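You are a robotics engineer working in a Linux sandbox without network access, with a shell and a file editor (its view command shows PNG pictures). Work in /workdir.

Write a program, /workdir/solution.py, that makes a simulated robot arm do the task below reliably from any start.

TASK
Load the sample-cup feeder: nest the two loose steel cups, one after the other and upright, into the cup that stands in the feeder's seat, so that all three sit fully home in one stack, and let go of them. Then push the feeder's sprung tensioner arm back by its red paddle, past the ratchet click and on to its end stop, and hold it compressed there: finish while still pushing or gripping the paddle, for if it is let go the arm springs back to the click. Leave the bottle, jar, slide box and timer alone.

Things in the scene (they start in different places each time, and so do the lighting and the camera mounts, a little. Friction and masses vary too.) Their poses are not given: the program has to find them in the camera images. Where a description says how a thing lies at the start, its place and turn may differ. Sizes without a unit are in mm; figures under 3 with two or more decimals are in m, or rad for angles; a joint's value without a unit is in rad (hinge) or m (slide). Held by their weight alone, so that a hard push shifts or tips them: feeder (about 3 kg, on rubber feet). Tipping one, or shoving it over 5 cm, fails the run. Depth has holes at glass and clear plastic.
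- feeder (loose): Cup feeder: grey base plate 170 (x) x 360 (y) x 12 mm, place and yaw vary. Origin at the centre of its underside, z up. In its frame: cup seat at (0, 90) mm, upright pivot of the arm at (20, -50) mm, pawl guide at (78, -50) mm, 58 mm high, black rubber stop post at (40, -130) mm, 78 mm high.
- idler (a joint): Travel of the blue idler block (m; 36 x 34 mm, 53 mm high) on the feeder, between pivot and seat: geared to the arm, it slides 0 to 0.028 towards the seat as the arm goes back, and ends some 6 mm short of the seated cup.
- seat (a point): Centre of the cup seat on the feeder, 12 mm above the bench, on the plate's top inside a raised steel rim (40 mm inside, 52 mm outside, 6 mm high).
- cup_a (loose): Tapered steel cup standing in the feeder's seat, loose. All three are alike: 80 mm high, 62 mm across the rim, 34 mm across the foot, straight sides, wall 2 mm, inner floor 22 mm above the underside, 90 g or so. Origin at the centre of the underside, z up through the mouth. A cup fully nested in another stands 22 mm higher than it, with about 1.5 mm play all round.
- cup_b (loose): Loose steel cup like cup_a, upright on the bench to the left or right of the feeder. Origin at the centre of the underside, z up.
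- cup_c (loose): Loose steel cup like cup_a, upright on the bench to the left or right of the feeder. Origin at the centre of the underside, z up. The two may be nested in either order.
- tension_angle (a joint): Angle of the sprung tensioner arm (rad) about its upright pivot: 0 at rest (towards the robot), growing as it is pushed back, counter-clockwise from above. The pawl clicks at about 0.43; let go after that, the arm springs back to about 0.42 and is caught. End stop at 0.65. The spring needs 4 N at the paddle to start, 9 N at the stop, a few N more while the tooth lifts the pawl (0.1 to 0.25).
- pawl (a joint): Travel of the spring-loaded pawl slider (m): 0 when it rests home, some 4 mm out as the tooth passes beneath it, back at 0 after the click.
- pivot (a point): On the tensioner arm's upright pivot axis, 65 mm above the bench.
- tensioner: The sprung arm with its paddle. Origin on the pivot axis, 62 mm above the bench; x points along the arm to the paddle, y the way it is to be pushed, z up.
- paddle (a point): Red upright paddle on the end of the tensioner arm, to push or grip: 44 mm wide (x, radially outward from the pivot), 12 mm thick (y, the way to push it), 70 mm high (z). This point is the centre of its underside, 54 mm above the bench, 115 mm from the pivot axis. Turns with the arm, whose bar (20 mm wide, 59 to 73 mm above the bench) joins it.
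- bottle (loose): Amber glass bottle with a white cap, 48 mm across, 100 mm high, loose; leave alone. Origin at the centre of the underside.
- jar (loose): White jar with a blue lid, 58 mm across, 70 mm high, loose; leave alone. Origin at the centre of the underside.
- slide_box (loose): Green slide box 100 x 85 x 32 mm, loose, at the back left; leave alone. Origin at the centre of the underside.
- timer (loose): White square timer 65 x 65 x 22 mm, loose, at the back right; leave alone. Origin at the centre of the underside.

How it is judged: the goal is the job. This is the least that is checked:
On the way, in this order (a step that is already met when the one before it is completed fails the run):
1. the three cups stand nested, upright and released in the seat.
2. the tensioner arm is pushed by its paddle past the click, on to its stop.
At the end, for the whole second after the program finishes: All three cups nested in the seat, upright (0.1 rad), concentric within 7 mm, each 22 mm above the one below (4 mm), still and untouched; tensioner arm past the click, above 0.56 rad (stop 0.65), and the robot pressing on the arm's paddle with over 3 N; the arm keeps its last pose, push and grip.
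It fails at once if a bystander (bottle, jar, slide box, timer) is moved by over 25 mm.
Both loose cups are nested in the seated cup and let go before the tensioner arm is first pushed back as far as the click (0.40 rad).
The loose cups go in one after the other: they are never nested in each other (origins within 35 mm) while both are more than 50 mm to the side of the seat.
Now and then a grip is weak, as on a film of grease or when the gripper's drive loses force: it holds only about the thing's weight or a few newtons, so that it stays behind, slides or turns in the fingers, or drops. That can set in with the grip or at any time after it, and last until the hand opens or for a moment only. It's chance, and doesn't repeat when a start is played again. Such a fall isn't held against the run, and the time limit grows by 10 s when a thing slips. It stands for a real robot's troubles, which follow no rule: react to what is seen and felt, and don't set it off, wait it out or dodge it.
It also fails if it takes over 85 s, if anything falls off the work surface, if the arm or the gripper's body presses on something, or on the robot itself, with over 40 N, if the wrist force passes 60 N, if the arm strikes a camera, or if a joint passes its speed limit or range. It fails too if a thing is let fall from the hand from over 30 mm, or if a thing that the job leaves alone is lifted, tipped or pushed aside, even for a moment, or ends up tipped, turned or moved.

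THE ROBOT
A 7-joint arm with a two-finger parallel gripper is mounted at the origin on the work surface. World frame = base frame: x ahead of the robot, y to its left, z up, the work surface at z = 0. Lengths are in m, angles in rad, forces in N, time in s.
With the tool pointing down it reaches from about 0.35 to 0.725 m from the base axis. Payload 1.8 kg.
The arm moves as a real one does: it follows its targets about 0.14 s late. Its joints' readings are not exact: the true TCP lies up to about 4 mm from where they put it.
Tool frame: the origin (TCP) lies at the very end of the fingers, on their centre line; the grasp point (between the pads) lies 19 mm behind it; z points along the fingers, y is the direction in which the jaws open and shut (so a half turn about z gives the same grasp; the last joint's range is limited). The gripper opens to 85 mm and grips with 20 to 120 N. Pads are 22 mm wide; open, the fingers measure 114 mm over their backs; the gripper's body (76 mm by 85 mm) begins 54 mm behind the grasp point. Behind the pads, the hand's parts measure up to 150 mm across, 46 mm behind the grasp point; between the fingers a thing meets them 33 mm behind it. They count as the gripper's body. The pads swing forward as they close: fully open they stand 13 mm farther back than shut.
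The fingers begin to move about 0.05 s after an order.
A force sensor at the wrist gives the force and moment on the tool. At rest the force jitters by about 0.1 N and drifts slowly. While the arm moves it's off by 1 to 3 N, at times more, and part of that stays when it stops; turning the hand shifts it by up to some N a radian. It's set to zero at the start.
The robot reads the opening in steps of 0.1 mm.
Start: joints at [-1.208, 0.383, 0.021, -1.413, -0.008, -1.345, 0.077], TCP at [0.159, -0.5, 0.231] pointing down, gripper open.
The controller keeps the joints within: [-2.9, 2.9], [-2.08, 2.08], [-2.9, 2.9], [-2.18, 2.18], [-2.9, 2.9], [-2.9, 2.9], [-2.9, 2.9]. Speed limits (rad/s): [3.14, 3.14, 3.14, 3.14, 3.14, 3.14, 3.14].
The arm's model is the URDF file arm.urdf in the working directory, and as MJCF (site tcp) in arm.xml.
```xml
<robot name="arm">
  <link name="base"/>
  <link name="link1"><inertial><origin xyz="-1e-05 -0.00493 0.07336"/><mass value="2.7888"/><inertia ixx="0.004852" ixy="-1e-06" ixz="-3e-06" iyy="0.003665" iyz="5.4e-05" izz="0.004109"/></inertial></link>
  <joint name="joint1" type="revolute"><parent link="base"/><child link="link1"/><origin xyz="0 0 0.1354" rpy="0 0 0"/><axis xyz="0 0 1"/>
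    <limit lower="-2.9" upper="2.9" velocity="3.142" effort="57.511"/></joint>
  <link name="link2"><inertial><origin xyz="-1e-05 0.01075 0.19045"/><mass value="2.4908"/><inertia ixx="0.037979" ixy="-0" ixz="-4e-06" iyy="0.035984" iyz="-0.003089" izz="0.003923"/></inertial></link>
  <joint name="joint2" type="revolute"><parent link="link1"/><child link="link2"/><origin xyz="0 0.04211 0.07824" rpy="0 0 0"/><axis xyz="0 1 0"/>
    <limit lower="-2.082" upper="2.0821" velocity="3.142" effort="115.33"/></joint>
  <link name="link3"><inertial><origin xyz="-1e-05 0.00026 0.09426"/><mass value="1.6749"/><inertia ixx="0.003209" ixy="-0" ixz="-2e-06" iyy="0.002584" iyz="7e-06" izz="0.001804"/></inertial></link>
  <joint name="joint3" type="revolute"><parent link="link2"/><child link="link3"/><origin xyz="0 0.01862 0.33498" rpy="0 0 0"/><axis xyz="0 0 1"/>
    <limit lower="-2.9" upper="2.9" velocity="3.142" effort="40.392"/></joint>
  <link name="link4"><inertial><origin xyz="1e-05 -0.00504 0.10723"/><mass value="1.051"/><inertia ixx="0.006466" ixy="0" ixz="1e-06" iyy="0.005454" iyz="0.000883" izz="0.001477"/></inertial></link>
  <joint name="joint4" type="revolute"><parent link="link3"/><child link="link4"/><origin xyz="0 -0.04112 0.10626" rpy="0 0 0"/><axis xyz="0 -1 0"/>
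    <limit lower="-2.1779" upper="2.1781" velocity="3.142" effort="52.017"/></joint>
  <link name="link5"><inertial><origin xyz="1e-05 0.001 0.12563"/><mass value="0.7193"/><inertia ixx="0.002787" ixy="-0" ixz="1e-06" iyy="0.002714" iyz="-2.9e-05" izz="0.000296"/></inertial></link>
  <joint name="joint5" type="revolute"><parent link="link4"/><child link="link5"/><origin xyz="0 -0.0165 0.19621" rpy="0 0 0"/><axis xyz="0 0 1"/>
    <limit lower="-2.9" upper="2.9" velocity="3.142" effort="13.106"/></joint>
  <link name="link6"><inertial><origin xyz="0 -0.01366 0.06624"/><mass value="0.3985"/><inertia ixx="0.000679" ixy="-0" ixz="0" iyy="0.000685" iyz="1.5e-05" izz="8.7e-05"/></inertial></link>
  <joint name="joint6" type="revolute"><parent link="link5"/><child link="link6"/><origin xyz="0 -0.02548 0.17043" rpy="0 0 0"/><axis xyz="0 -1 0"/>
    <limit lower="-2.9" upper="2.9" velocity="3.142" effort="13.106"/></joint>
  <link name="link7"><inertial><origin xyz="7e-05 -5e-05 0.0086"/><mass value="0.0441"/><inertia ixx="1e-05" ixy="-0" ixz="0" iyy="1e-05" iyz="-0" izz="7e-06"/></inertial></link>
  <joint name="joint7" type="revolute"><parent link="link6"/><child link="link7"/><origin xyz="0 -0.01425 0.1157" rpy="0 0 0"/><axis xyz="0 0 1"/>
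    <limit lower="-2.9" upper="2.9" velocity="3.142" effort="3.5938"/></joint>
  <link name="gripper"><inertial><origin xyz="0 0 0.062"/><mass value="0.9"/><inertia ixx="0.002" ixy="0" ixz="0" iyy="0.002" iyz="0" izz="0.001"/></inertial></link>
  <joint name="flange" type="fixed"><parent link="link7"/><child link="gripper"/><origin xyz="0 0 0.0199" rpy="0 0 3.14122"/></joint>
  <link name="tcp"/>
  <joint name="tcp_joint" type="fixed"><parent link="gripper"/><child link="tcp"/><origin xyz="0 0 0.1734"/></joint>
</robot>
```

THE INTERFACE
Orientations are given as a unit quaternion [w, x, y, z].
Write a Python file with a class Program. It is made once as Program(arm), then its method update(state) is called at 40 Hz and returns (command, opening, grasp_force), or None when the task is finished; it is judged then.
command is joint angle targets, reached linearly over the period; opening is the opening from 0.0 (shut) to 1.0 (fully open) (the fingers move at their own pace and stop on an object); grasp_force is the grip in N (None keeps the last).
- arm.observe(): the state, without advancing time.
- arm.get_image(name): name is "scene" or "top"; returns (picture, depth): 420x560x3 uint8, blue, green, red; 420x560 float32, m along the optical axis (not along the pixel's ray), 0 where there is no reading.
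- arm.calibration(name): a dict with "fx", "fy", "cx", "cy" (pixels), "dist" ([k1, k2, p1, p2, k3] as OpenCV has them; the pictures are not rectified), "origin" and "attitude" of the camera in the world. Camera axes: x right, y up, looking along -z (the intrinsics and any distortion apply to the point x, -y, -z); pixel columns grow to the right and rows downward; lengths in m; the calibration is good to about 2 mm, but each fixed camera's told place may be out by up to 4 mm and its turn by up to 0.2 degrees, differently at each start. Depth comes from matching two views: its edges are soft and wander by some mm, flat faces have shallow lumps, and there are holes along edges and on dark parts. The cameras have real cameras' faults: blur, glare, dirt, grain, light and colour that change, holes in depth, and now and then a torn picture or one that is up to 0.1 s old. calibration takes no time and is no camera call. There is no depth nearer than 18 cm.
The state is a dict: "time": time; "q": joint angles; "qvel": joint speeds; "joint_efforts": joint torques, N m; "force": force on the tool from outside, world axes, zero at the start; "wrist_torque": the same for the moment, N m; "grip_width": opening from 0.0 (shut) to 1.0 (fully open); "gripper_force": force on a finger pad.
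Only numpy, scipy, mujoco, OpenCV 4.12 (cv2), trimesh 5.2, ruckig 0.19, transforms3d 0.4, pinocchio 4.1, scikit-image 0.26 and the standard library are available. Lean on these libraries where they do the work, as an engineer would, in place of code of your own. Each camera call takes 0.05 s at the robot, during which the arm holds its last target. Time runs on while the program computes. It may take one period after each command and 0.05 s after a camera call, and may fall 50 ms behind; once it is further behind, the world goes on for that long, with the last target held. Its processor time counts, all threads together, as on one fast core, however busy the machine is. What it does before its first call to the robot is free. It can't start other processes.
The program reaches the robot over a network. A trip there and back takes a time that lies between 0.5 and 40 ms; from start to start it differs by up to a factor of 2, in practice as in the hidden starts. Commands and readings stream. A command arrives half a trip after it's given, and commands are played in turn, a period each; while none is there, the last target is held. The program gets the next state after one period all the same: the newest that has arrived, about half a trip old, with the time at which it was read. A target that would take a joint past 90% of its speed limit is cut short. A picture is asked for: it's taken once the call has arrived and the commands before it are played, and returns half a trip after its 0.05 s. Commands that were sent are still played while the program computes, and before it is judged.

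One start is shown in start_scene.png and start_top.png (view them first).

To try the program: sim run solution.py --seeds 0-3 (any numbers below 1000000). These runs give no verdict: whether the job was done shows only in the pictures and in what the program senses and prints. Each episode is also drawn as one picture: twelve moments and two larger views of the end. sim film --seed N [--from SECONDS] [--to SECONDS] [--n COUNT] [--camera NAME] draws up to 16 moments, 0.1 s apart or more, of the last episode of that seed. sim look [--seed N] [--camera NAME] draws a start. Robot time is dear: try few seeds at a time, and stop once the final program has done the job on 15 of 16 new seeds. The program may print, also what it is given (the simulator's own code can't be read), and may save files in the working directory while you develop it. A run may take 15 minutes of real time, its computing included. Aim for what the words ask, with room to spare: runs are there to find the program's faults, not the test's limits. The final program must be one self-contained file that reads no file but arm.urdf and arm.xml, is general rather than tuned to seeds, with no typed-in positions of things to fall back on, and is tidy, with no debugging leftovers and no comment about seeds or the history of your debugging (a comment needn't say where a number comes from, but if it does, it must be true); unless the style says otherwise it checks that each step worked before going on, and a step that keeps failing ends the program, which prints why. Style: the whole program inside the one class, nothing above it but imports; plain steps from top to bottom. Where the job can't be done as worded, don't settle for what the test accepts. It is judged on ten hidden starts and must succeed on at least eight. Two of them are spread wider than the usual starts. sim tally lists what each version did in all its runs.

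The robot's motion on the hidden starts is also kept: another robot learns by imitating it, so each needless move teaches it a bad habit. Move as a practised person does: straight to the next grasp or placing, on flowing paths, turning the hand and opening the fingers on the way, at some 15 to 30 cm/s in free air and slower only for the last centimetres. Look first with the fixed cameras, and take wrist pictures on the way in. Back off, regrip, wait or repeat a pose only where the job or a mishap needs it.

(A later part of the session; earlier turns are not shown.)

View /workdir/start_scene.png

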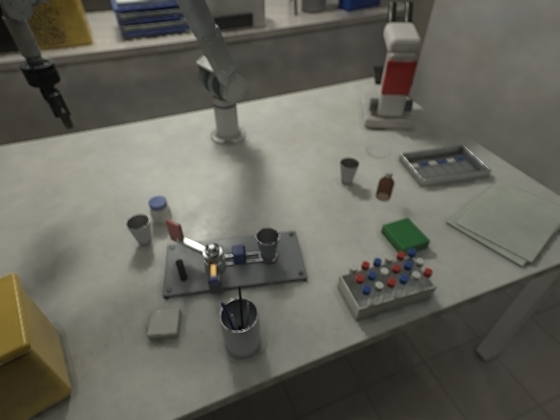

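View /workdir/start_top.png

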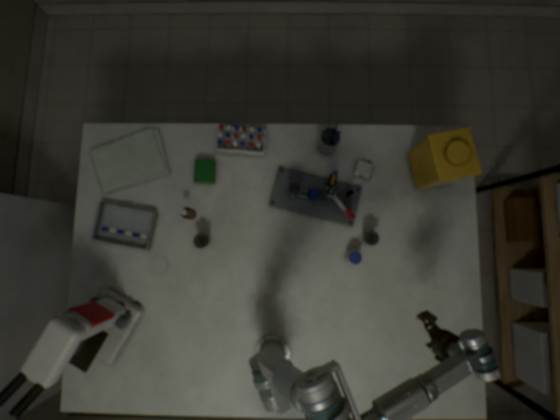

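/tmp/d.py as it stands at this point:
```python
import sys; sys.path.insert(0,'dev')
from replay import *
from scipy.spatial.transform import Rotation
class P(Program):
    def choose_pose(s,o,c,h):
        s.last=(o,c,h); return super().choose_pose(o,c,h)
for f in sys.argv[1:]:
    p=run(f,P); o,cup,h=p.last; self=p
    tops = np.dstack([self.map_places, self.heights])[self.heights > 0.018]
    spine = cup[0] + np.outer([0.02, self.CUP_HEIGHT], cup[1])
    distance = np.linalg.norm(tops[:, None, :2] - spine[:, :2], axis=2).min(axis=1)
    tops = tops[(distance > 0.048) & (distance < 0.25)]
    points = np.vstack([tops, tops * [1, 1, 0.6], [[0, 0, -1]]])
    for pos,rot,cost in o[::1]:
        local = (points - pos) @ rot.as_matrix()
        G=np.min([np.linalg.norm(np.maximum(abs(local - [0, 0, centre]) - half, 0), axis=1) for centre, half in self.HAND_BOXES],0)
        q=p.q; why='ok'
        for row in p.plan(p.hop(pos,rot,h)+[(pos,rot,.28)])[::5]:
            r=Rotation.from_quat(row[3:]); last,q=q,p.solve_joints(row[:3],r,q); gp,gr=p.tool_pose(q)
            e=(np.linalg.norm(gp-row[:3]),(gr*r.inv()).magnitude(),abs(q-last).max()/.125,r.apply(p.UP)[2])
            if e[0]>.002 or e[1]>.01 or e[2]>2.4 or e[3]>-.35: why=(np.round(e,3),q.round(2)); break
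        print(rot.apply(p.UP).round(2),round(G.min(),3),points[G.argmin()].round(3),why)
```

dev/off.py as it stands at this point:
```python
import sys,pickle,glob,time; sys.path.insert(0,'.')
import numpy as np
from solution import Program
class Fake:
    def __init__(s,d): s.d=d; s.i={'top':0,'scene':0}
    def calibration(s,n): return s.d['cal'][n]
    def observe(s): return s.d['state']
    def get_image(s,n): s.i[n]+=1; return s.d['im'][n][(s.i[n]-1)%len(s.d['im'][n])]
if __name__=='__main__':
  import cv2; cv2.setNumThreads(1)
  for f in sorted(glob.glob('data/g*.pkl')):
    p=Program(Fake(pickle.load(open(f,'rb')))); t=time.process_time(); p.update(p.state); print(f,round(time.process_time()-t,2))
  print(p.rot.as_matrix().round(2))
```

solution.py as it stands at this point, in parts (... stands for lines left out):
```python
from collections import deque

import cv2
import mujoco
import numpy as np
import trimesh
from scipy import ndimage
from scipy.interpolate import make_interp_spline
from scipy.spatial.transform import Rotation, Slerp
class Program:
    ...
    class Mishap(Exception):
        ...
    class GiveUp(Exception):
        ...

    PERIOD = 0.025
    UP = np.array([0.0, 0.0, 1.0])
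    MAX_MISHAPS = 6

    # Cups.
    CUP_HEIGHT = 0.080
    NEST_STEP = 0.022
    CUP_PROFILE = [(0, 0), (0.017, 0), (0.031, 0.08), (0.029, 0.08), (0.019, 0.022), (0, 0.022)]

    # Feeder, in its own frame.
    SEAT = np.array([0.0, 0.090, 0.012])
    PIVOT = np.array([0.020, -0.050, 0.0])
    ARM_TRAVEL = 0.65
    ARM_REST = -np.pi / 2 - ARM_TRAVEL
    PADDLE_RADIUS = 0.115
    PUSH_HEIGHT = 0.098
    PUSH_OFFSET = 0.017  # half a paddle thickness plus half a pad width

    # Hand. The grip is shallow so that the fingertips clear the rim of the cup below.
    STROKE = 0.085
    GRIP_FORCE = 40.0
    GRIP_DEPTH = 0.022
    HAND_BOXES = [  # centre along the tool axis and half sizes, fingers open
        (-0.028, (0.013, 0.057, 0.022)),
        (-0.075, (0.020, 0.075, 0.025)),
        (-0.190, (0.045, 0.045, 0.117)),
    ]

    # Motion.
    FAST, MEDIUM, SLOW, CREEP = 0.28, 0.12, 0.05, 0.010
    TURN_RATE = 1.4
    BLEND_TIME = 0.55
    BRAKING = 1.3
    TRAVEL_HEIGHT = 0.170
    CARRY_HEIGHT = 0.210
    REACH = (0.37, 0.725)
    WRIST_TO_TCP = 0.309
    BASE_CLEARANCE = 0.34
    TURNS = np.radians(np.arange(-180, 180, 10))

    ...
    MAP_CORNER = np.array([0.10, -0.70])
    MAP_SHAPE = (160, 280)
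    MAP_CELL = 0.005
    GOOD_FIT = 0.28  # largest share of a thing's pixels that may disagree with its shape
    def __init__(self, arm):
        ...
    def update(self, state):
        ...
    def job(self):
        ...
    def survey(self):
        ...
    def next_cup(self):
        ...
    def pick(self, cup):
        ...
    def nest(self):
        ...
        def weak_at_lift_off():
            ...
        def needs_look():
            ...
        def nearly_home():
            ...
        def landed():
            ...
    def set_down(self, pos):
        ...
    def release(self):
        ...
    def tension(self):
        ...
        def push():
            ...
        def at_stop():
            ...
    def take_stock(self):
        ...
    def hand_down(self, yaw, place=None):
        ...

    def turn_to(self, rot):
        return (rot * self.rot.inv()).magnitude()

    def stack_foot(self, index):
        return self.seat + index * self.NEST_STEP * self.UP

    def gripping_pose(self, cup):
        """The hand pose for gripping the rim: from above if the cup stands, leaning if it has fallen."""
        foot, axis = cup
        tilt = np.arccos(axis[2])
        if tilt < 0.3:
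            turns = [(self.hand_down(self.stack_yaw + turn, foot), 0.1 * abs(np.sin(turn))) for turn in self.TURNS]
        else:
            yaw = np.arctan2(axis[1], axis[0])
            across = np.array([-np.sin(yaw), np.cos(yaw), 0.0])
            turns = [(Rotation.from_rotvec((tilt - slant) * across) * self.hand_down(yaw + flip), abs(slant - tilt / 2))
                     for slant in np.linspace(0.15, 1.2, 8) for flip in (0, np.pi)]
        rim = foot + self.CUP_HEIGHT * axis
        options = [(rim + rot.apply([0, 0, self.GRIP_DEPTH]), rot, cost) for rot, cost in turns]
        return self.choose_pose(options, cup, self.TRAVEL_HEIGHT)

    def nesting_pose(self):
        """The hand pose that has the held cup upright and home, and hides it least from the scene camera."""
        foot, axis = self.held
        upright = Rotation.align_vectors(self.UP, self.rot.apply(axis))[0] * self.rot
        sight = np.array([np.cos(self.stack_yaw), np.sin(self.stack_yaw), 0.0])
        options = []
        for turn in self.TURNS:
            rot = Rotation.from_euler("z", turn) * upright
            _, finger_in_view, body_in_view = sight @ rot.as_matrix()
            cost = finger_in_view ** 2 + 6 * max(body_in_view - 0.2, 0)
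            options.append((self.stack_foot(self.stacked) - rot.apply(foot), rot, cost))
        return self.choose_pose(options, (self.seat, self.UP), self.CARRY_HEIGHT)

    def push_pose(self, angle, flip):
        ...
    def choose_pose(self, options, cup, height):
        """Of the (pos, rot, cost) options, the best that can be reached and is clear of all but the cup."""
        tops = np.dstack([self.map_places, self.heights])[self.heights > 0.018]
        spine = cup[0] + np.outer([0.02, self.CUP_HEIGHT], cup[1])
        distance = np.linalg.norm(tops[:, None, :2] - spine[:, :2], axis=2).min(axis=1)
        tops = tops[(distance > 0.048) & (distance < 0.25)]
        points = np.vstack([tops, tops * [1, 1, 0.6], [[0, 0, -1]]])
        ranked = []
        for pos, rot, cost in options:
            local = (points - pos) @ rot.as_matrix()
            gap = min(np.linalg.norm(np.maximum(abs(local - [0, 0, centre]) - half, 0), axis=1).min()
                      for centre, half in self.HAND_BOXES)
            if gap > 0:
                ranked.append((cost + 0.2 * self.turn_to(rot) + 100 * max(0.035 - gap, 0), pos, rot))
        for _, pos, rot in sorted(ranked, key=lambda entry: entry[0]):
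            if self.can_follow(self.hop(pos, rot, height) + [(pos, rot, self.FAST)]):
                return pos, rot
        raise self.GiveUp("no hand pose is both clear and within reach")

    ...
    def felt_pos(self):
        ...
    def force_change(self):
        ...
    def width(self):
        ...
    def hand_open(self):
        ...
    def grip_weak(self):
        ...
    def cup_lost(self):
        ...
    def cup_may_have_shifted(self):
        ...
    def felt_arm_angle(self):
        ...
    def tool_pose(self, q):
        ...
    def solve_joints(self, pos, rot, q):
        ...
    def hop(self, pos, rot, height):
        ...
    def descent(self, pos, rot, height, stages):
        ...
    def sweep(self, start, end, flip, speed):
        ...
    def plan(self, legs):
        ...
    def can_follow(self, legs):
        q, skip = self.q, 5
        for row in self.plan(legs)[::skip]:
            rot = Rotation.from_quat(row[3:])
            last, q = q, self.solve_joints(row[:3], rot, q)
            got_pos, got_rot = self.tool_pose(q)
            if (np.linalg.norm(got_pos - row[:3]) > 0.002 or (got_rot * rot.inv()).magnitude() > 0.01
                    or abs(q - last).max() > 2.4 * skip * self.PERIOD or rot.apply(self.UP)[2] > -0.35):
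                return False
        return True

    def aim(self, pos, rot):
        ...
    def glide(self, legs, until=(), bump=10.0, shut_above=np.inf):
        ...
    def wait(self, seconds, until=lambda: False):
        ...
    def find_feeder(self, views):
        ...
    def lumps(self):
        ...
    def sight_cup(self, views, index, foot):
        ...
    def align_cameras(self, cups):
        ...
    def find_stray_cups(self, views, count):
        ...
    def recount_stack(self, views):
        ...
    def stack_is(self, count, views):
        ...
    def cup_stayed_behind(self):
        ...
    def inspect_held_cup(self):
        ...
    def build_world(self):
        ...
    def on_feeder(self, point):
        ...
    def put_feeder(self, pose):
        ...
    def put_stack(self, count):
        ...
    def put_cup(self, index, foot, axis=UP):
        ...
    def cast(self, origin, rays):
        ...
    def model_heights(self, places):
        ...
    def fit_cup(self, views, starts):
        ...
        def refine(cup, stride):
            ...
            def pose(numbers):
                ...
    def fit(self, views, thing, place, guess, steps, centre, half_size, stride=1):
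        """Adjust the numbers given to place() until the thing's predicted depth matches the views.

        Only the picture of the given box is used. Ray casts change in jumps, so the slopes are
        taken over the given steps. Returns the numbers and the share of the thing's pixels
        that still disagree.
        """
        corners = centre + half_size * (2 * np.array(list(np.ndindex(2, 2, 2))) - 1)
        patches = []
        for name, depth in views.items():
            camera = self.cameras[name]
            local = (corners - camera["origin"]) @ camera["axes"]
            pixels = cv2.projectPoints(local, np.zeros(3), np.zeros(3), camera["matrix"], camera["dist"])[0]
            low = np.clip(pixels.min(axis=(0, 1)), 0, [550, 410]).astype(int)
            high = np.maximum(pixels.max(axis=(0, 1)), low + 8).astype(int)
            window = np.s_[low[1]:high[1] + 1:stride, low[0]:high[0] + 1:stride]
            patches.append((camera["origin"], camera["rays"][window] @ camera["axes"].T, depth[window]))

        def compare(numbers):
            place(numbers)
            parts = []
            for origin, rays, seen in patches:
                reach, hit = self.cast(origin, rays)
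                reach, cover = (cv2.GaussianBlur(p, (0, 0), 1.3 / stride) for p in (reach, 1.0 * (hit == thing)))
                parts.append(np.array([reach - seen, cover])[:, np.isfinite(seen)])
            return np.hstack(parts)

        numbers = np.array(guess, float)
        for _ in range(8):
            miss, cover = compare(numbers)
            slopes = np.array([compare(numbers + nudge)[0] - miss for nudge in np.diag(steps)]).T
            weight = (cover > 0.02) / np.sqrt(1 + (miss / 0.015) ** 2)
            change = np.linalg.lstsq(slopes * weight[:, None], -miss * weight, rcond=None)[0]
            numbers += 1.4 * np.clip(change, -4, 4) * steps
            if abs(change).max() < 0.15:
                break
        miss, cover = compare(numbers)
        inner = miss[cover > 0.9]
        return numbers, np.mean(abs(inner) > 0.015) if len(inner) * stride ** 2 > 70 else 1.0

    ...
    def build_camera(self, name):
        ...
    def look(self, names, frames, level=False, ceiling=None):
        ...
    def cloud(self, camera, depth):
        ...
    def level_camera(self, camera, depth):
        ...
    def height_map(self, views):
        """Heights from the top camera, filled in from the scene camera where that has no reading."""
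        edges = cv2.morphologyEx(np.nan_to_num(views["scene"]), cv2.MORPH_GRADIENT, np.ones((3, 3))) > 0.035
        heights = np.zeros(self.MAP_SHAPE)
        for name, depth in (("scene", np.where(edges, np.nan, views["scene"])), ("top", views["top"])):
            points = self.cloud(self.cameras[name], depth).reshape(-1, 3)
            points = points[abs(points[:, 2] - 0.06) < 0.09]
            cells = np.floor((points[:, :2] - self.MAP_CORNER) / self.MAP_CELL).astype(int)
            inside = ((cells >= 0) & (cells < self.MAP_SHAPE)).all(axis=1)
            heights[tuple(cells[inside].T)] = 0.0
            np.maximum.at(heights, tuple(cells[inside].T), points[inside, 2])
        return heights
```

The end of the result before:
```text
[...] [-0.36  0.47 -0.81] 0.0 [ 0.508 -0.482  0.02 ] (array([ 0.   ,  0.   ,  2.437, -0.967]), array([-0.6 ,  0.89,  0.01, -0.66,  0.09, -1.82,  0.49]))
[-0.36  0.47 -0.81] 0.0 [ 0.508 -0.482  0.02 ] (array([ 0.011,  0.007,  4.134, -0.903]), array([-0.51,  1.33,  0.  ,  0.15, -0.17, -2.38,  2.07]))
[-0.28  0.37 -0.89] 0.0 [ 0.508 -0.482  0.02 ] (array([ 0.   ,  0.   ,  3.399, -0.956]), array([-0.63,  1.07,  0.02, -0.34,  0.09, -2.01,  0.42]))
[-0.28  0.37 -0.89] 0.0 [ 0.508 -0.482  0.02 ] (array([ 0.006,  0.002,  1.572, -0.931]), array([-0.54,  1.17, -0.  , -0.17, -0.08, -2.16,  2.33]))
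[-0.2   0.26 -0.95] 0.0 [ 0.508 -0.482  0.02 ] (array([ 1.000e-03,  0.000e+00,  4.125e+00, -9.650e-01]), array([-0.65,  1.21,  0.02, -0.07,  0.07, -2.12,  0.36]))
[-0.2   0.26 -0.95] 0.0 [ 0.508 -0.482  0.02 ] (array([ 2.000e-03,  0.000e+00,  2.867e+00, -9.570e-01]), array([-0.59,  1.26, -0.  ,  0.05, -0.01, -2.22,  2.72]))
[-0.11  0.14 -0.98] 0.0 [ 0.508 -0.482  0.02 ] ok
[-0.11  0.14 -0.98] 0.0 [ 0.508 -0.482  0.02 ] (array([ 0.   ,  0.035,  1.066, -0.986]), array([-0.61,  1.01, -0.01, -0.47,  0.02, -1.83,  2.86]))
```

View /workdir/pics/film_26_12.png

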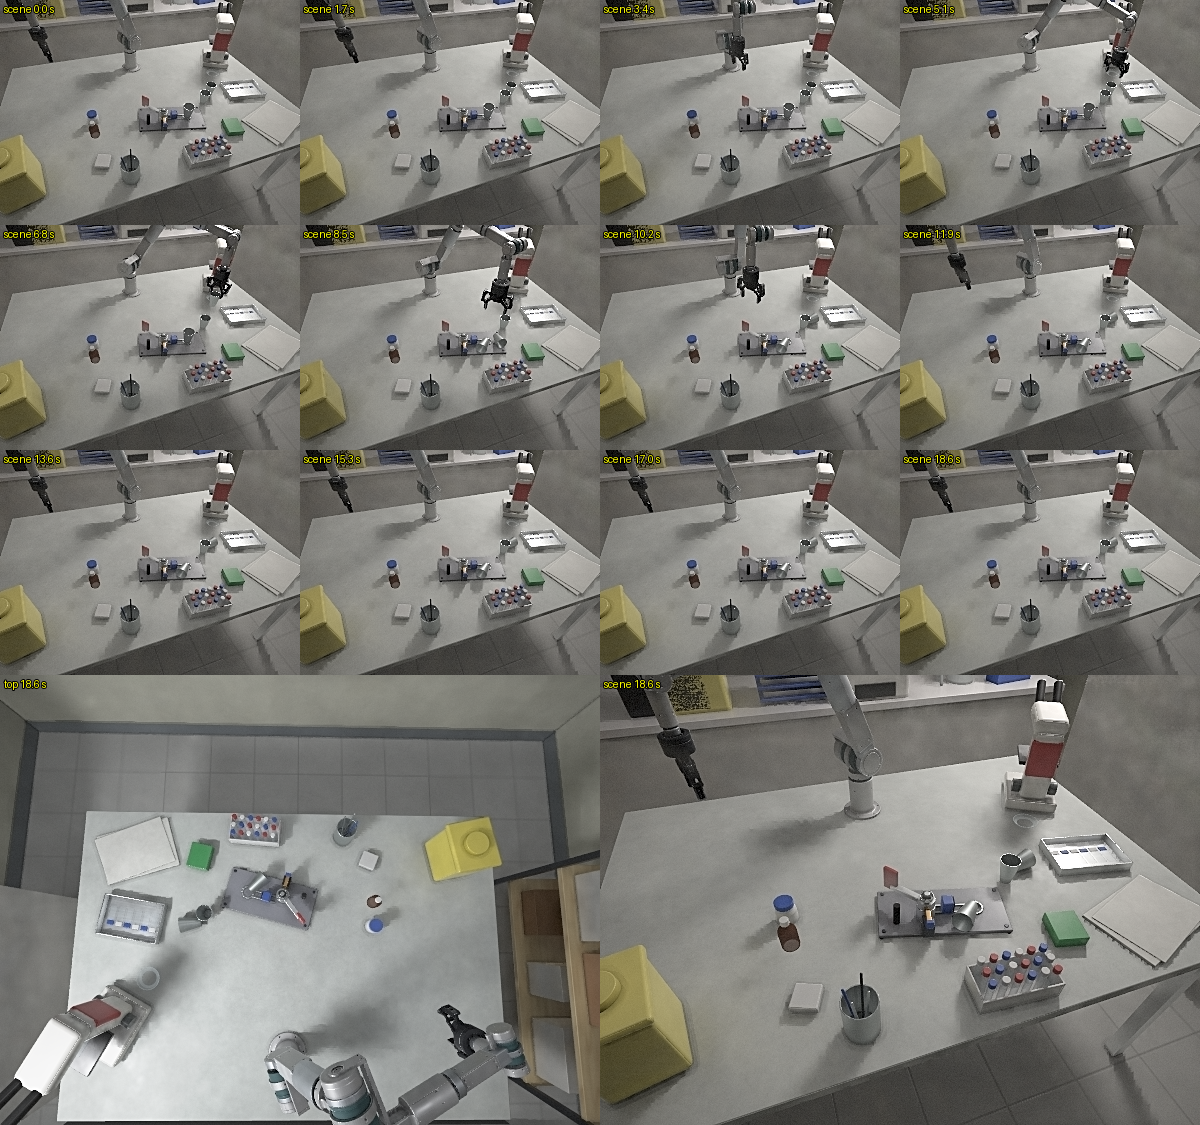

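```bash
cd /workdir; python - <<'E'
s=open('solution.py').read()
def swap(start,end,new):
    global s
    a=s.index(start); b=s.index(end,a); s=s[:a]+new+s[b:]
def rep(a,b):
    global s
    assert s.count(a)==1,(s.count(a),a); s=s.replace(a,b)
swap('    def gripping_pose','    def nesting_pose','''    def gripping_pose(self, cup):
        """The hand pose for gripping the rim: from above if the cup stands, at a slant to it if it has fallen."""
        foot, axis = cup
        rim, tilt = foot + self.CUP_HEIGHT * axis, np.arccos(axis[2])
        options = []
        if tilt < 0.3:
            for turn in self.TURNS:
                rot = self.hand_down(self.stack_yaw + turn, rim)
                options.append((rim + rot.apply([0, 0, self.GRIP_DEPTH]), rot, 0.1 * abs(np.sin(turn))))
        else:
            yaw = np.arctan2(axis[1], axis[0])
            across = np.array([-np.sin(yaw), np.cos(yaw), 0.0])
            for slant, flip in product(np.arange(0.2, 1.6, 0.15), (0, np.pi)):
                rot = Rotation.from_rotvec((tilt - slant) * across) * self.hand_down(yaw + flip)
                depth = min(self.GRIP_DEPTH, self.THROAT_DEPTH - self.CUP_RADIUS * np.sin(slant))
                options.append((rim + rot.apply([0, 0, depth]), rot, abs(slant - tilt / 2)))
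        return self.choose_pose(options, cup, self.TRAVEL_HEIGHT)

''')
rep("from collections import deque\n","from collections import deque\nfrom itertools import product\n")
rep("    NEST_STEP =","    CUP_RADIUS = 0.031\n    NEST_STEP =")
rep("    HAND_BOXES =","    THROAT_DEPTH = 0.048  # how far a thing may reach in between the fingers\n    HAND_BOXES =")
rep("TRAVEL_HEIGHT = 0.170","TRAVEL_HEIGHT = 0.180")
rep("(distance < 0.25)","(distance < 0.36)")
rep("rot.apply(self.UP)[2] > -0.35","rot.apply(self.UP)[2] > 0.05")
rep("np.ones((3, 3))) > 0.035","np.ones((3, 3))) > 0.022")
rep("(-0.190, (0.045, 0.045, 0.117))","(-0.210, (0.040, 0.045, 0.137))")
rep("tops * [1, 1, 0.6], [[0, 0, -1]]])","tops * [1, 1, 0.6]])")
rep('''            gap = min(np.linalg.norm(np.maximum(abs(local - [0, 0, centre]) - half, 0), axis=1).min()
                      for centre, half in self.HAND_BOXES)
''','''            gap = min(np.linalg.norm(np.maximum(abs(local - [0, 0, centre]) - half, 0), axis=1).min(initial=1.0)
                      for centre, half in self.HAND_BOXES)
''')
rep("corners = centre + half_size * (2 * np.array(list(np.ndindex(2, 2, 2))) - 1)","corners = centre + half_size * np.array(list(product((-1, 1), repeat=3)))")
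open('solution.py','w').write(s)
E
export OMP_NUM_THREADS=1 OPENBLAS_NUM_THREADS=1
python /tmp/d.py logs/221872_29091.pkl logs/221902_30354.pkl logs/221904_30355.pkl | grep -E "Stopp|ok$"
cat > dev/cover.py <<'E'
import sys; sys.path.insert(0,'dev')
from off import *
import io,contextlib,collections
from scipy.spatial.transform import Rotation
rng=np.random.default_rng(0); C=collections.Counter(); T=[]
def go(p,legs):
    for row in p.plan(legs)[::3]: p.aim(row[:3],Rotation.from_quat(row[3:]))
    p.aim(*legs[-1][:2])
for f in sorted(glob.glob('data/g*.pkl')):
    p=Program(Fake(pickle.load(open(f,'rb'))))
    with contextlib.redirect_stdout(io.StringIO()): p.survey()
    q0=p.q.copy(); H0=p.heights.copy()
    for k in range(12):
        src=p.loose[k%2][0]; p.heights=H0*(np.linalg.norm(p.map_places-src[:2],axis=2)>.06)
        at=src+(p.seat-src)*rng.uniform(0,.8); at[2]=0
        for _ in range(50):
            c=at+np.r_[rng.normal(0,.05,2),0]; yaw=rng.uniform(-np.pi,np.pi)
            if p.heights[np.linalg.norm(p.map_places-c[:2],axis=2)<.045].max()<.02: break
        axis=Rotation.from_euler('yz',[1.4,yaw]).apply(p.UP); cup=(c+[0,0,.024]-.04*axis,axis)
        p.q=q0; p.pos,p.rot=p.lookout; go(p,p.hop(at,p.hand_down(p.stack_yaw),.21))
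        st='grip'; t=time.process_time()
        try:
            pos,rot=p.gripping_pose(cup); go(p,p.hop(pos,rot,.18)+[(pos,rot,.2)]); p.held=rot.inv().apply([cup[0]-pos,axis])
            st='nest'; pos,rot=p.nesting_pose(); go(p,p.hop(pos,rot,.21)+[(pos,rot,.2)]); lean=np.degrees(np.arccos(-rot.apply(p.UP)[2]))
            st='push'; p.forces.append(np.zeros(3)); q=(p.q,p.pos,p.rot); next(p.tension()); p.q,p.pos,p.rot=q
            st='next'; p.gripping_pose(p.loose[1-k%2])
            C['ok%d'%(lean//20*20)]+=1
        except Program.GiveUp: C[st]+=1; print(f[5:9],st,c.round(2),round(np.hypot(*c[:2]),2),round(np.degrees(yaw-np.arctan2(c[1],c[0]))%360),p.q.round(1))
        T.append(time.process_time()-t)
print(C,np.max(T))
E
python dev/cover.py
```

```text
[-0.24  0.34 -0.91] 0.0 [ 0.542 -0.437  0.091] ok
[-0.16  0.23 -0.96] 0.0 [ 0.542 -0.437  0.091] ok
[-0.08  0.11 -0.99] 0.0 [ 0.542 -0.437  0.091] ok
[ 0.01 -0.01 -1.  ] 0.009 [ 0.562 -0.422  0.096] ok
[-0.16  0.02 -0.99] 0.056 [ 0.228 -0.137  0.029] ok
[-0.08  0.1  -0.99] 0.038 [ 0.648 -0.462  0.047] ok
[ 0.01 -0.01 -1.  ] 0.044 [ 0.648 -0.462  0.047] ok
[ 0.1  -0.13 -0.99] 0.049 [ 0.648 -0.462  0.028] ok
g000 grip [0.49 0.19 0.  ] 0.53 165 [ 0.6  0.5 -0.3 -1.4  0.1 -1.3  2.9]
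g000 grip [0.6  0.17 0.  ] 0.62 67 [ 0.4  0.6 -0.3 -1.2  0.2 -1.4  2.9]
g000 grip [0.42 0.15 0.  ] 0.45 161 [ 0.6  0.5 -0.3 -1.4  0.1 -1.3  2.9]
g000 grip [0.55 0.07 0.  ] 0.56 280 [ 0.4  0.6 -0.3 -1.2  0.1 -1.4  2.9]
g000 grip [0.46 0.29 0.  ] 0.54 29 [ 0.7  0.4 -0.3 -1.4  0.2 -1.3  2.9]
g000 grip [0.62 0.16 0.  ] 0.64 164 [ 0.5  0.6 -0.3 -1.2  0.2 -1.4  2.9]
g000 grip [0.53 0.06 0.  ] 0.54 62 [ 0.3  0.5 -0.2 -1.3  0.1 -1.3  2.9]
g000 grip [0.55 0.27 0.  ] 0.61 343 [ 0.7  0.7 -0.4 -1.1  0.2 -1.4  2.9]
g000 grip [0.41 0.25 0.  ] 0.48 125 [ 0.8  0.5 -0.4 -1.4  0.2 -1.3  2.9]
g000 grip [0.49 0.33 0.  ] 0.59 0 [ 0.7  0.7 -0.4 -1.1  0.2 -1.4  2.9]
g000 grip [0.46 0.23 0.  ] 0.52 235 [ 0.8  0.5 -0.4 -1.4  0.2 -1.3  2.9]
g000 grip [0.66 0.23 0.  ] 0.7 84 [ 0.5  0.6 -0.3 -1.1  0.2 -1.4  2.9]
g001 grip [ 0.47 -0.33  0.  ] 0.57 336 [-0.6  0.6 -0.1 -1.2  0.  -1.4  2.9]
g001 grip [0.52 0.34 0.  ] 0.62 230 [ 0.9  0.7 -0.5 -1.2  0.3 -1.4  2.9]
g001 grip [ 0.42 -0.44  0.  ] 0.61 108 [-0.7  0.7 -0.  -1.   0.  -1.5  2.9]
g001 grip [0.57 0.33 0.  ] 0.66 188 [ 0.9  0.7 -0.5 -1.2  0.3 -1.4  2.9]
g001 grip [ 0.6  -0.23  0.  ] 0.65 183 [-0.1  0.5 -0.1 -1.4  0.1 -1.3  2.9]
g001 grip [0.52 0.36 0.  ] 0.64 336 [ 0.8  0.6 -0.5 -1.2  0.3 -1.4  2.9]
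g001 grip [ 0.51 -0.14  0.  ] 0.53 91 [ 0.   0.5 -0.2 -1.4  0.1 -1.3  2.9]
g001 grip [0.59 0.26 0.  ] 0.64 130 [ 0.6  0.6 -0.4 -1.1  0.3 -1.4  2.9]
g001 grip [0.43 0.07 0.  ] 0.44 223 [ 0.2  0.5 -0.3 -1.3  0.1 -1.3  2.9]
g001 grip [0.54 0.29 0.  ] 0.61 88 [ 0.8  0.6 -0.5 -1.2  0.3 -1.4  2.9]
g001 grip [ 0.39 -0.28  0.  ] 0.48 347 [-0.4  0.5 -0.1 -1.3  0.  -1.3  2.9]
g001 grip [0.48 0.32 0.  ] 0.57 40 [ 0.9  0.7 -0.5 -1.1  0.3 -1.4  2.9]
g002 grip [ 0.52 -0.13  0.  ] 0.53 179 [-0.2  0.3 -0.1 -1.5  0.  -1.3  2.9]
g002 grip [0.41 0.09 0.  ] 0.42 256 [ 0.3  0.3 -0.2 -1.6  0.1 -1.3  2.9]
g002 grip [0.48 0.21 0.  ] 0.53 4 [ 0.6  0.5 -0.3 -1.4  0.1 -1.3  2.9]
g002 push [ 0.5  -0.42  0.  ] 0.65 253 [ 0.5  1.   0.  -1.8 -1.1 -1.7  2.9]
g002 grip [0.53 0.02 0.  ] 0.53 96 [ 0.2  0.3 -0.1 -1.6  0.1 -1.3  2.9]
g002 grip [ 0.59 -0.18  0.  ] 0.61 165 [-0.2  0.3 -0.1 -1.6  0.  -1.3  2.9]
g002 grip [0.52 0.08 0.  ] 0.52 197 [ 0.4  0.4 -0.2 -1.5  0.1 -1.3  2.9]
g002 nest [ 0.63 -0.45  0.  ] 0.77 34 [-0.6  1.2 -0.  -0.6  0.1 -1.3  2.6]
g002 grip [0.55 0.22 0.  ] 0.59 54 [ 0.7  0.6 -0.3 -1.2  0.2 -1.4  2.9]
g002 grip [ 0.47 -0.34  0.  ] 0.58 249 [-0.5  0.5 -0.  -1.3  0.  -1.3  2.9]
g002 grip [0.42 0.2  0.  ] 0.47 331 [ 0.5  0.4 -0.2 -1.4  0.1 -1.3  2.9]
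g003 grip [0.46 0.16 0.  ] 0.48 89 [ 0.8  0.6 -0.5 -1.2  0.3 -1.4  2.9]
g003 grip [ 0.64 -0.13  0.  ] 0.65 132 [ 0.   0.6 -0.2 -1.1  0.1 -1.4  2.9]
g003 grip [0.55 0.31 0.  ] 0.63 75 [ 0.9  0.7 -0.5 -1.   0.4 -1.5  2.9]
g003 grip [ 0.5  -0.02  0.  ] 0.5 176 [ 0.3  0.6 -0.3 -1.2  0.2 -1.4  2.9]
g003 grip [0.55 0.33 0.  ] 0.65 341 [ 0.8  0.6 -0.5 -1.2  0.3 -1.4  2.9]
g003 grip [0.38 0.04 0.  ] 0.38 85 [ 0.3  0.6 -0.3 -1.2  0.2 -1.4  2.9]
g003 grip [0.48 0.32 0.  ] 0.58 97 [ 0.9  0.7 -0.5 -1.1  0.4 -1.4  2.9]
g003 grip [ 0.64 -0.07  0.  ] 0.65 217 [ 0.1  0.6 -0.2 -1.2  0.1 -1.4  2.9]
g003 grip [0.49 0.3  0.  ] 0.57 72 [ 0.9  0.7 -0.5 -1.1  0.3 -1.4  2.9]
g003 grip [ 0.61 -0.09  0.  ] 0.62 61 [ 0.1  0.6 -0.2 -1.1  0.1 -1.4  2.9]
g003 grip [0.52 0.39 0.  ] 0.65 116 [ 0.9  0.7 -0.5 -1.1  0.3 -1.4  2.9]
g003 grip [ 0.56 -0.25  0.  ] 0.61 253 [-0.3  0.8 -0.1 -0.8  0.1 -1.5  2.9]
g004 grip [ 0.63 -0.29  0.  ] 0.7 328 [-0.4  0.7 -0.1 -1.   0.1 -1.5  2.9]
g004 grip [0.47 0.33 0.  ] 0.57 317 [ 1.   0.7 -0.5 -1.   0.3 -1.5  2.9]
g004 grip [ 0.53 -0.34  0.  ] 0.62 61 [-0.5  0.7 -0.1 -1.   0.  -1.5  2.9]
g004 grip [0.46 0.35 0.  ] 0.58 53 [ 1.   0.7 -0.5 -1.   0.4 -1.5  2.9]
g004 grip [ 0.65 -0.25  0.  ] 0.7 260 [-0.2  0.6 -0.1 -1.1  0.1 -1.4  2.9]
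g004 grip [0.62 0.18 0.  ] 0.64 332 [ 0.5  0.7 -0.4 -1.1  0.2 -1.4  2.9]
g004 grip [ 0.53 -0.02  0.  ] 0.53 175 [-0.1  0.6 -0.2 -1.1  0.1 -1.4  2.9]
g004 grip [0.48 0.32 0.  ] 0.58 67 [ 0.7  0.7 -0.4 -1.1  0.3 -1.4  2.9]
g004 grip [ 0.46 -0.14  0.  ] 0.48 258 [-0.   0.6 -0.2 -1.1  0.1 -1.4  2.9]
g004 grip [0.58 0.31 0.  ] 0.66 65 [ 0.7  0.7 -0.4 -1.1  0.3 -1.4  2.9]
g004 grip [ 0.6  -0.35  0.  ] 0.69 61 [-0.6  0.8 -0.  -0.9  0.  -1.5  2.9]
g004 grip [0.55 0.15 0.  ] 0.57 268 [ 0.6  0.7 -0.4 -1.1  0.2 -1.4  2.9]
g005 grip [ 0.46 -0.19  0.  ] 0.5 273 [-0.4  0.5 -0.1 -1.2  0.1 -1.4  2.9]
g005 grip [0.51 0.26 0.  ] 0.57 246 [ 0.6  0.7 -0.4 -1.1  0.3 -1.4  2.9]
g005 grip [ 0.53 -0.27  0.  ] 0.6 91 [-0.5  0.6 -0.1 -1.2  0.  -1.4  2.9]
g005 grip [0.59 0.4  0.  ] 0.71 123 [ 0.8  0.8 -0.5 -1.   0.3 -1.5  2.9]
g005 grip [ 0.55 -0.23  0.  ] 0.59 165 [-0.3  0.5 -0.1 -1.3  0.1 -1.3  2.9]
g005 grip [0.55 0.4  0.  ] 0.68 68 [ 0.9  0.8 -0.5 -0.8  0.4 -1.5  2.9]
g005 grip [ 0.58 -0.2   0.  ] 0.61 226 [-0.1  0.5 -0.2 -1.3  0.1 -1.3  2.9]
g005 grip [0.51 0.28 0.  ] 0.58 257 [ 0.8  0.7 -0.5 -1.   0.3 -1.5  2.9]
g005 grip [ 0.38 -0.31  0.  ] 0.5 49 [-0.4  0.5 -0.1 -1.3  0.1 -1.4  2.9]
g005 grip [0.54 0.41 0.  ] 0.68 344 [ 0.8  0.8 -0.5 -1.   0.3 -1.5  2.9]
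g005 grip [ 0.32 -0.2   0.  ] 0.38 49 [-0.3  0.5 -0.1 -1.3  0.1 -1.3  2.9]
g005 grip [0.53 0.28 0.  ] 0.6 356 [ 0.7  0.7 -0.5 -1.   0.3 -1.5  2.9]
g006 grip [0.55 0.2  0.  ] 0.59 189 [ 0.6  0.7 -0.4 -1.   0.3 -1.5  2.9]
g006 grip [0.58 0.22 0.  ] 0.62 163 [ 0.6  0.8 -0.4 -0.9  0.3 -1.5  2.9]
g006 grip [0.54 0.22 0.  ] 0.58 121 [ 0.9  0.7 -0.5 -1.2  0.3 -1.4  2.9]
g006 grip [0.55 0.22 0.  ] 0.6 98 [ 0.5  0.8 -0.4 -0.9  0.3 -1.5  2.9]
g006 grip [0.43 0.24 0.  ] 0.5 309 [ 0.8  0.7 -0.5 -1.1  0.3 -1.4  2.9]
g006 grip [0.57 0.21 0.  ] 0.61 165 [ 0.6  0.8 -0.4 -0.9  0.3 -1.5  2.9]
g006 grip [0.47 0.39 0.  ] 0.61 257 [ 1.   0.7 -0.6 -1.2  0.3 -1.4  2.9]
g006 grip [0.59 0.27 0.  ] 0.65 76 [ 0.6  0.8 -0.4 -0.9  0.3 -1.5  2.9]
g006 grip [0.58 0.23 0.  ] 0.62 12 [ 0.7  0.7 -0.5 -1.   0.3 -1.5  2.9]
g006 grip [0.59 0.25 0.  ] 0.64 108 [ 0.6  0.8 -0.4 -0.9  0.3 -1.5  2.9]
g006 grip [0.48 0.29 0.  ] 0.56 15 [ 1.1  0.6 -0.6 -1.2  0.3 -1.4  2.9]
g006 grip [0.55 0.22 0.  ] 0.6 293 [ 0.6  0.8 -0.4 -0.9  0.3 -1.5  2.9]
g007 grip [ 0.45 -0.19  0.  ] 0.49 283 [-0.   0.3 -0.2 -1.6  0.1 -1.2  2.9]
g007 grip [ 0.6  -0.25  0.  ] 0.65 81 [-0.3  0.5 -0.1 -1.2  0.1 -1.4  2.9]
g007 grip [ 0.45 -0.19  0.  ] 0.49 129 [-0.4  0.3 -0.1 -1.5  0.  -1.3  2.9]
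g007 grip [ 0.52 -0.1   0.  ] 0.53 6 [ 0.   0.5 -0.2 -1.3  0.1 -1.3  2.9]
g007 grip [ 0.44 -0.08  0.  ] 0.45 55 [ 0.2  0.4 -0.2 -1.5  0.1 -1.3  2.9]
g007 grip [ 0.64 -0.19  0.  ] 0.67 351 [-0.2  0.5 -0.1 -1.3  0.1 -1.3  2.9]
g007 grip [ 0.47 -0.29  0.  ] 0.55 340 [-0.3  0.3 -0.1 -1.6  0.  -1.3  2.9]
g007 grip [ 0.66 -0.04  0.  ] 0.67 84 [ 0.3  0.5 -0.3 -1.3  0.1 -1.3  2.9]
g007 grip [ 0.48 -0.1   0.  ] 0.5 16 [-0.   0.3 -0.2 -1.6  0.1 -1.2  2.9]
g007 grip [ 0.46 -0.36  0.  ] 0.58 164 [-0.4  0.6 -0.1 -1.2  0.1 -1.4  2.9]
g007 grip [ 0.43 -0.08  0.  ] 0.44 132 [ 0.2  0.4 -0.2 -1.5  0.1 -1.3  2.9]
g007 grip [ 0.56 -0.4   0.  ] 0.68 35 [-0.5  0.7 -0.1 -1.   0.  -1.4  2.9]
g008 grip [ 0.42 -0.2   0.  ] 0.46 47 [-0.4  0.3 -0.  -1.7  0.  -1.2  2.9]
g008 grip [0.51 0.31 0.  ] 0.6 87 [ 0.6  0.7 -0.4 -1.   0.3 -1.4  2.9]
g008 grip [ 0.45 -0.09  0.  ] 0.46 160 [-0.1  0.3 -0.1 -1.6  0.  -1.3  2.9]
g008 grip [0.65 0.15 0.  ] 0.67 29 [ 0.4  0.7 -0.3 -1.1  0.2 -1.4  2.9]
g008 grip [ 0.42 -0.18  0.  ] 0.46 118 [-0.3  0.3 -0.1 -1.6  0.  -1.2  2.9]
g008 grip [0.58 0.17 0.  ] 0.6 306 [ 0.5  0.7 -0.3 -1.1  0.2 -1.4  2.9]
g008 grip [ 0.42 -0.05  0.  ] 0.42 182 [ 0.   0.4 -0.2 -1.4  0.1 -1.3  2.9]
g008 grip [0.6  0.31 0.  ] 0.68 251 [ 0.7  0.7 -0.4 -1.   0.3 -1.5  2.9]
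g008 grip [ 0.46 -0.07  0.  ] 0.46 201 [-0.1  0.3 -0.1 -1.5  0.  -1.3  2.9]
g008 grip [0.64 0.21 0.  ] 0.67 107 [ 0.4  0.7 -0.3 -1.1  0.2 -1.4  2.9]
g008 grip [ 0.37 -0.23  0.  ] 0.44 124 [-0.3  0.3 -0.1 -1.6  0.  -1.2  2.9]
g008 grip [0.52 0.11 0.  ] 0.54 113 [ 0.5  0.7 -0.3 -1.1  0.2 -1.4  2.9]
g009 grip [ 0.44 -0.3   0.  ] 0.53 185 [-0.3  0.3 -0.1 -1.6  0.  -1.2  2.9]
g009 grip [ 0.55 -0.31  0.  ] 0.63 178 [-0.3  0.7 -0.1 -1.   0.1 -1.5  2.9]
g009 grip [ 0.55 -0.07  0.  ] 0.55 41 [ 0.   0.4 -0.2 -1.4  0.1 -1.3  2.9]
g009 grip [ 0.55 -0.16  0.  ] 0.58 201 [-0.2  0.7 -0.1 -1.   0.1 -1.4  2.9]
g009 grip [ 0.55 -0.09  0.  ] 0.56 345 [ 0.1  0.5 -0.2 -1.3  0.1 -1.3  2.9]
g009 grip [ 0.61 -0.35  0.  ] 0.7 240 [-0.3  0.7 -0.1 -1.   0.1 -1.5  2.9]
g009 grip [ 0.44 -0.09  0.  ] 0.44 339 [-0.1  0.4 -0.1 -1.5  0.1 -1.3  2.9]
g009 grip [ 0.72 -0.26  0.  ] 0.76 63 [-0.2  0.7 -0.1 -1.   0.1 -1.4  2.9]
g009 grip [ 0.46 -0.24  0.  ] 0.52 235 [-0.4  0.3 -0.  -1.7  0.  -1.2  2.9]
g009 grip [ 0.56 -0.25  0.  ] 0.61 79 [-0.2  0.7 -0.1 -1.   0.1 -1.4  2.9]
g009 grip [ 0.44 -0.29  0.  ] 0.52 219 [-0.4  0.2 -0.  -1.7  0.  -1.2  2.9]
g009 grip [ 0.54 -0.24  0.  ] 0.59 157 [-0.2  0.7 -0.1 -1.   0.1 -1.4  2.9]
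g010 grip [0.41 0.25 0.  ] 0.48 302 [ 1.   0.4 -0.4 -1.5  0.2 -1.3  2.9]
g010 grip [ 0.49 -0.29  0.  ] 0.57 287 [-0.4  0.4 -0.1 -1.4  0.  -1.3  2.9]
g010 grip [0.37 0.32 0.  ] 0.49 284 [ 1.2  0.5 -0.5 -1.4  0.2 -1.3  2.9]
g010 grip [ 0.45 -0.01  0.  ] 0.45 97 [ 0.1  0.4 -0.2 -1.5  0.1 -1.3  2.9]
g010 grip [0.35 0.25 0.  ] 0.43 309 [ 0.9  0.4 -0.4 -1.5  0.2 -1.3  2.9]
g010 grip [ 0.43 -0.36  0.  ] 0.56 131 [-0.6  0.5 -0.  -1.3  0.  -1.4  2.9]
g010 grip [0.46 0.27 0.  ] 0.53 29 [ 0.9  0.4 -0.4 -1.5  0.2 -1.3  2.9]
g010 grip [ 0.44 -0.06  0.  ] 0.45 147 [ 0.   0.4 -0.1 -1.5  0.1 -1.3  2.9]
g010 grip [0.42 0.22 0.  ] 0.47 315 [ 0.7  0.4 -0.3 -1.5  0.1 -1.3  2.9]
g010 grip [ 0.47 -0.09  0.  ] 0.48 296 [ 0.   0.4 -0.1 -1.5  0.1 -1.3  2.9]
g010 grip [0.34 0.24 0.  ] 0.42 316 [ 0.9  0.4 -0.4 -1.5  0.2 -1.3  2.9]
g010 grip [ 0.42 -0.2   0.  ] 0.47 333 [-0.2  0.4 -0.1 -1.5  0.  -1.3  2.9]
g011 grip [ 0.6  -0.27  0.  ] 0.66 327 [-0.3  0.6 -0.1 -1.2  0.1 -1.4  2.9]
g011 grip [0.48 0.46 0.  ] 0.67 79 [ 0.8  1.  -0.4 -0.6  0.4 -1.7  2.9]
g011 grip [ 0.56 -0.29  0.  ] 0.63 102 [-0.4  0.6 -0.1 -1.2  0.1 -1.4  2.9]
g011 grip [0.53 0.26 0.  ] 0.59 158 [ 0.6  0.9 -0.4 -0.8  0.3 -1.6  2.9]
g011 grip [ 0.43 -0.44  0.  ] 0.61 354 [-0.6  0.6 -0.1 -1.1  0.  -1.4  2.9]
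g011 grip [0.61 0.28 0.  ] 0.67 183 [ 0.6  0.9 -0.4 -0.8  0.3 -1.6  2.9]
g011 grip [ 0.53 -0.14  0.  ] 0.55 340 [ 0.   0.6 -0.2 -1.2  0.1 -1.4  2.9]
g011 grip [0.55 0.28 0.  ] 0.62 60 [ 0.7  0.9 -0.4 -0.8  0.3 -1.6  2.9]
g011 grip [ 0.57 -0.18  0.  ] 0.6 241 [-0.2  0.6 -0.2 -1.2  0.1 -1.4  2.9]
g011 grip [0.57 0.27 0.  ] 0.63 236 [ 0.6  0.8 -0.4 -0.8  0.3 -1.6  2.9]
g011 grip [ 0.53 -0.22  0.  ] 0.58 325 [-0.2  0.6 -0.2 -1.2  0.1 -1.4  2.9]
g011 grip [0.58 0.3  0.  ] 0.65 285 [ 0.6  0.8 -0.4 -0.8  0.3 -1.6  2.9]
Counter({'grip': 141, 'ok20': 1, 'push': 1, 'nest': 1}) 0.3185308850000004
```

```bash
cd /workdir; export OMP_NUM_THREADS=1 OPENBLAS_NUM_THREADS=1; sed -i 's/p.hand_down(p.stack_yaw)/p.hand_down(p.stack_yaw+np.pi)/' dev/cover.py; python dev/cover.py
```

```text
g000 push [0.55 0.07 0.  ] 0.56 280 [ 0.4  1.  -0.  -1.8 -1.6 -1.5  2.8]
g000 push [0.46 0.29 0.  ] 0.54 29 [ 0.4  1.1 -0.  -1.4 -1.2 -1.7  2.5]
g000 push [0.62 0.16 0.  ] 0.64 164 [ 0.2  0.6 -0.  -2.1 -1.8 -0.7 -0.6]
g000 push [0.55 0.27 0.  ] 0.61 343 [ 0.3  0.6 -0.  -2.  -1.5 -0.9  2.5]
g000 push [0.49 0.33 0.  ] 0.59 0 [ 0.3  0.6 -0.  -2.  -1.6 -0.8  2.5]
g001 push [0.57 0.33 0.  ] 0.66 188 [ 0.7  0.7 -0.  -1.9 -1.4 -1.1 -0.6]
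g001 push [ 0.6  -0.23  0.  ] 0.65 183 [ 0.6  0.6 -0.  -1.8 -1.  -0.8 -1.2]
g001 push [0.59 0.26 0.  ] 0.64 130 [ 0.6  0.6 -0.  -1.8 -1.  -0.7 -1.2]
g001 push [0.43 0.07 0.  ] 0.44 223 [ 0.7  1.  -0.  -2.  -1.7 -1.5 -0.2]
g002 grip [ 0.52 -0.13  0.  ] 0.53 179 [-0.2  0.3  0.  -1.6 -0.  -1.3  0. ]
g002 push [0.41 0.09 0.  ] 0.42 256 [ 0.5  0.7 -0.  -2.1 -1.3 -1.3  2.8]
g002 grip [ 0.59 -0.18  0.  ] 0.61 165 [-0.2  0.3  0.  -1.6 -0.  -1.3  0.1]
g002 nest [ 0.63 -0.45  0.  ] 0.77 34 [-0.6  1.2  0.  -0.6  0.1 -1.3 -0.6]
g003 grip [0.46 0.16 0.  ] 0.48 89 [ 0.5  0.5  0.  -1.3 -0.  -1.3  1.1]
g003 push [0.55 0.33 0.  ] 0.65 341 [ 0.9  0.8 -0.  -1.8 -1.3 -1.4  2.6]
g003 grip [0.48 0.32 0.  ] 0.58 97 [ 0.7  0.6  0.  -1.2 -0.  -1.4  1.3]
g003 grip [ 0.64 -0.07  0.  ] 0.65 217 [-0.1  0.6  0.  -1.2 -0.  -1.4  0.6]
g003 grip [0.49 0.3  0.  ] 0.57 72 [ 0.6  0.5  0.  -1.2 -0.  -1.4  1.2]
g003 grip [ 0.61 -0.09  0.  ] 0.62 61 [-0.1  0.6  0.  -1.2 -0.  -1.4  0.6]
g004 grip [ 0.63 -0.29  0.  ] 0.7 328 [-0.5  0.7  0.  -1.  -0.  -1.5  0.1]
g004 push [0.47 0.33 0.  ] 0.57 317 [ 0.5  1.  -0.  -1.8 -1.8 -1.5  2.8]
g004 push [ 0.53 -0.34  0.  ] 0.62 61 [ 0.2  0.6 -0.  -2.1  0.3  0.7 -0.1]
g004 grip [ 0.65 -0.25  0.  ] 0.7 260 [-0.3  0.6  0.  -1.1 -0.  -1.4  0.3]
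g004 push [ 0.53 -0.02  0.  ] 0.53 175 [ 0.4  0.7 -0.  -2.  -1.8 -0.9 -0.5]
g004 push [ 0.6  -0.35  0.  ] 0.69 61 [ 0.2  0.6  0.  -2.1  0.3  0.7 -0.1]
g004 push [0.55 0.15 0.  ] 0.57 268 [ 0.4  0.8 -0.  -2.  -1.9 -1.1  2.8]
g005 push [0.51 0.26 0.  ] 0.57 246 [ 0.6  0.8 -0.  -2.  -1.7 -1.2  2.7]
g005 push [0.59 0.4  0.  ] 0.71 123 [ 0.6  0.7 -0.  -1.9 -1.5 -1.1 -0.6]
g005 push [ 0.58 -0.2   0.  ] 0.61 226 [ 0.6  0.6 -0.  -2.  -1.6 -0.8 -0.7]
g006 push [0.55 0.2  0.  ] 0.59 189 [ 0.7  0.9 -0.  -1.7 -1.7 -1.3 -0.5]
g006 push [0.58 0.22 0.  ] 0.62 163 [ 0.7  1.  -0.  -1.7 -1.6 -1.4 -0.5]
g006 push [0.54 0.22 0.  ] 0.58 121 [ 0.7  0.8 -0.  -1.6 -1.3 -1.1 -0.7]
g006 push [0.43 0.24 0.  ] 0.5 309 [ 0.6  1.  -0.  -1.9 -1.9 -1.4  2.9]
g006 push [0.57 0.21 0.  ] 0.61 165 [ 0.7  1.  -0.  -1.7 -1.6 -1.4 -0.5]
g006 grip [0.47 0.39 0.  ] 0.61 257 [ 0.7  0.5  0.  -1.3 -0.  -1.3  1.3]
g006 grip [0.58 0.23 0.  ] 0.62 12 [ 0.5  0.6  0.  -1.1 -0.  -1.4  1.1]
g006 push [0.59 0.25 0.  ] 0.64 108 [ 0.6  0.7  0.  -1.5 -0.8 -1.  -1.3]
g006 push [0.55 0.22 0.  ] 0.6 293 [ 0.7  0.9 -0.  -1.8 -1.8 -1.3  2.7]
g007 grip [ 0.44 -0.08  0.  ] 0.45 55 [ 0.1  0.3  0.  -1.5 -0.  -1.3  0.7]
g007 push [ 0.48 -0.1   0.  ] 0.5 16 [-0.1  0.8  0.  -1.8  1.5 -1.2 -2.5]
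g007 push [ 0.46 -0.36  0.  ] 0.58 164 [ 0.8  1.   0.  -1.5 -1.1 -1.5 -0.6]
g007 grip [ 0.43 -0.08  0.  ] 0.44 132 [ 0.   0.3  0.  -1.6 -0.  -1.3  0.6]
g007 push [ 0.56 -0.4   0.  ] 0.68 35 [-0.1  0.7  0.  -2.1  2.  -1.  -2.8]
g008 push [ 0.42 -0.2   0.  ] 0.46 47 [-0.3  1.4  0.  -0.6  1.2 -2.2 -2.1]
g008 push [ 0.45 -0.09  0.  ] 0.46 160 [ 0.5  0.8 -0.  -2.  -1.9 -1.3 -0.2]
g008 push [0.58 0.17 0.  ] 0.6 306 [ 0.6  1.  -0.  -1.8 -1.6 -1.5  2.8]
g008 push [ 0.42 -0.05  0.  ] 0.42 182 [ 0.5  0.9 -0.  -2.  -1.8 -1.5 -0.2]
g008 push [ 0.46 -0.07  0.  ] 0.46 201 [ 0.5  0.7 -0.  -2.1 -1.9 -1.1 -0.3]
g009 push [ 0.55 -0.07  0.  ] 0.55 41 [-0.4  0.8  0.  -1.7  1.5 -1.2 -2.4]
g009 push [ 0.55 -0.16  0.  ] 0.58 201 [ 0.2  0.5 -0.  -2.  -1.7 -0.5 -0.9]
g009 push [ 0.55 -0.09  0.  ] 0.56 345 [ 0.5  1.2 -0.  -1.  -1.1 -1.9  2.4]
g009 push [ 0.61 -0.35  0.  ] 0.7 240 [ 0.3  0.5 -0.  -2.  -1.6 -0.5 -0.9]
g009 grip [ 0.72 -0.26  0.  ] 0.76 63 [-0.3  0.6  0.  -1.1 -0.  -1.4  0.2]
g009 push [ 0.46 -0.24  0.  ] 0.52 235 [ 0.3  0.6 -0.  -2.  -1.5 -0.6 -0.9]
g009 grip [ 0.56 -0.25  0.  ] 0.61 79 [-0.3  0.6  0.  -1.1 -0.  -1.4  0.2]
g010 push [0.41 0.25 0.  ] 0.48 302 [ 0.7  0.6 -0.  -2.1 -1.3 -1.   2.6]
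g010 push [ 0.49 -0.29  0.  ] 0.57 287 [ 0.8  0.8  0.  -2.  -1.4 -1.4  2.9]
g010 grip [ 0.45 -0.01  0.  ] 0.45 97 [-0.1  0.3  0.  -1.5 -0.  -1.3  0.4]
g010 push [0.42 0.22 0.  ] 0.47 315 [ 0.8  0.9 -0.  -2.  -1.3 -1.5  2.8]
g010 grip [ 0.47 -0.09  0.  ] 0.48 296 [-0.1  0.3  0.  -1.5 -0.  -1.3  0.4]
g011 push [0.48 0.46 0.  ] 0.67 79 [ 0.5  0.8  0.  -1.3 -0.7 -1.2 -1.1]
g011 push [0.53 0.26 0.  ] 0.59 158 [ 0.5  0.7 -0.  -1.8 -1.5 -0.8 -0.8]
g011 push [0.61 0.28 0.  ] 0.67 183 [ 0.5  0.7 -0.  -1.6 -0.9 -0.8 -1.3]
g011 push [ 0.57 -0.18  0.  ] 0.6 241 [ 0.5  0.7 -0.  -1.7 -0.9 -0.7 -1.4]
g011 push [0.57 0.27 0.  ] 0.63 236 [ 0.6  0.9 -0.  -2.  -2.  -1.3  2.9]
Counter({'push': 47, 'ok20': 32, 'ok60': 20, 'grip': 17, 'ok80': 16, 'ok40': 11, 'nest': 1}) 0.5221967809999999
```

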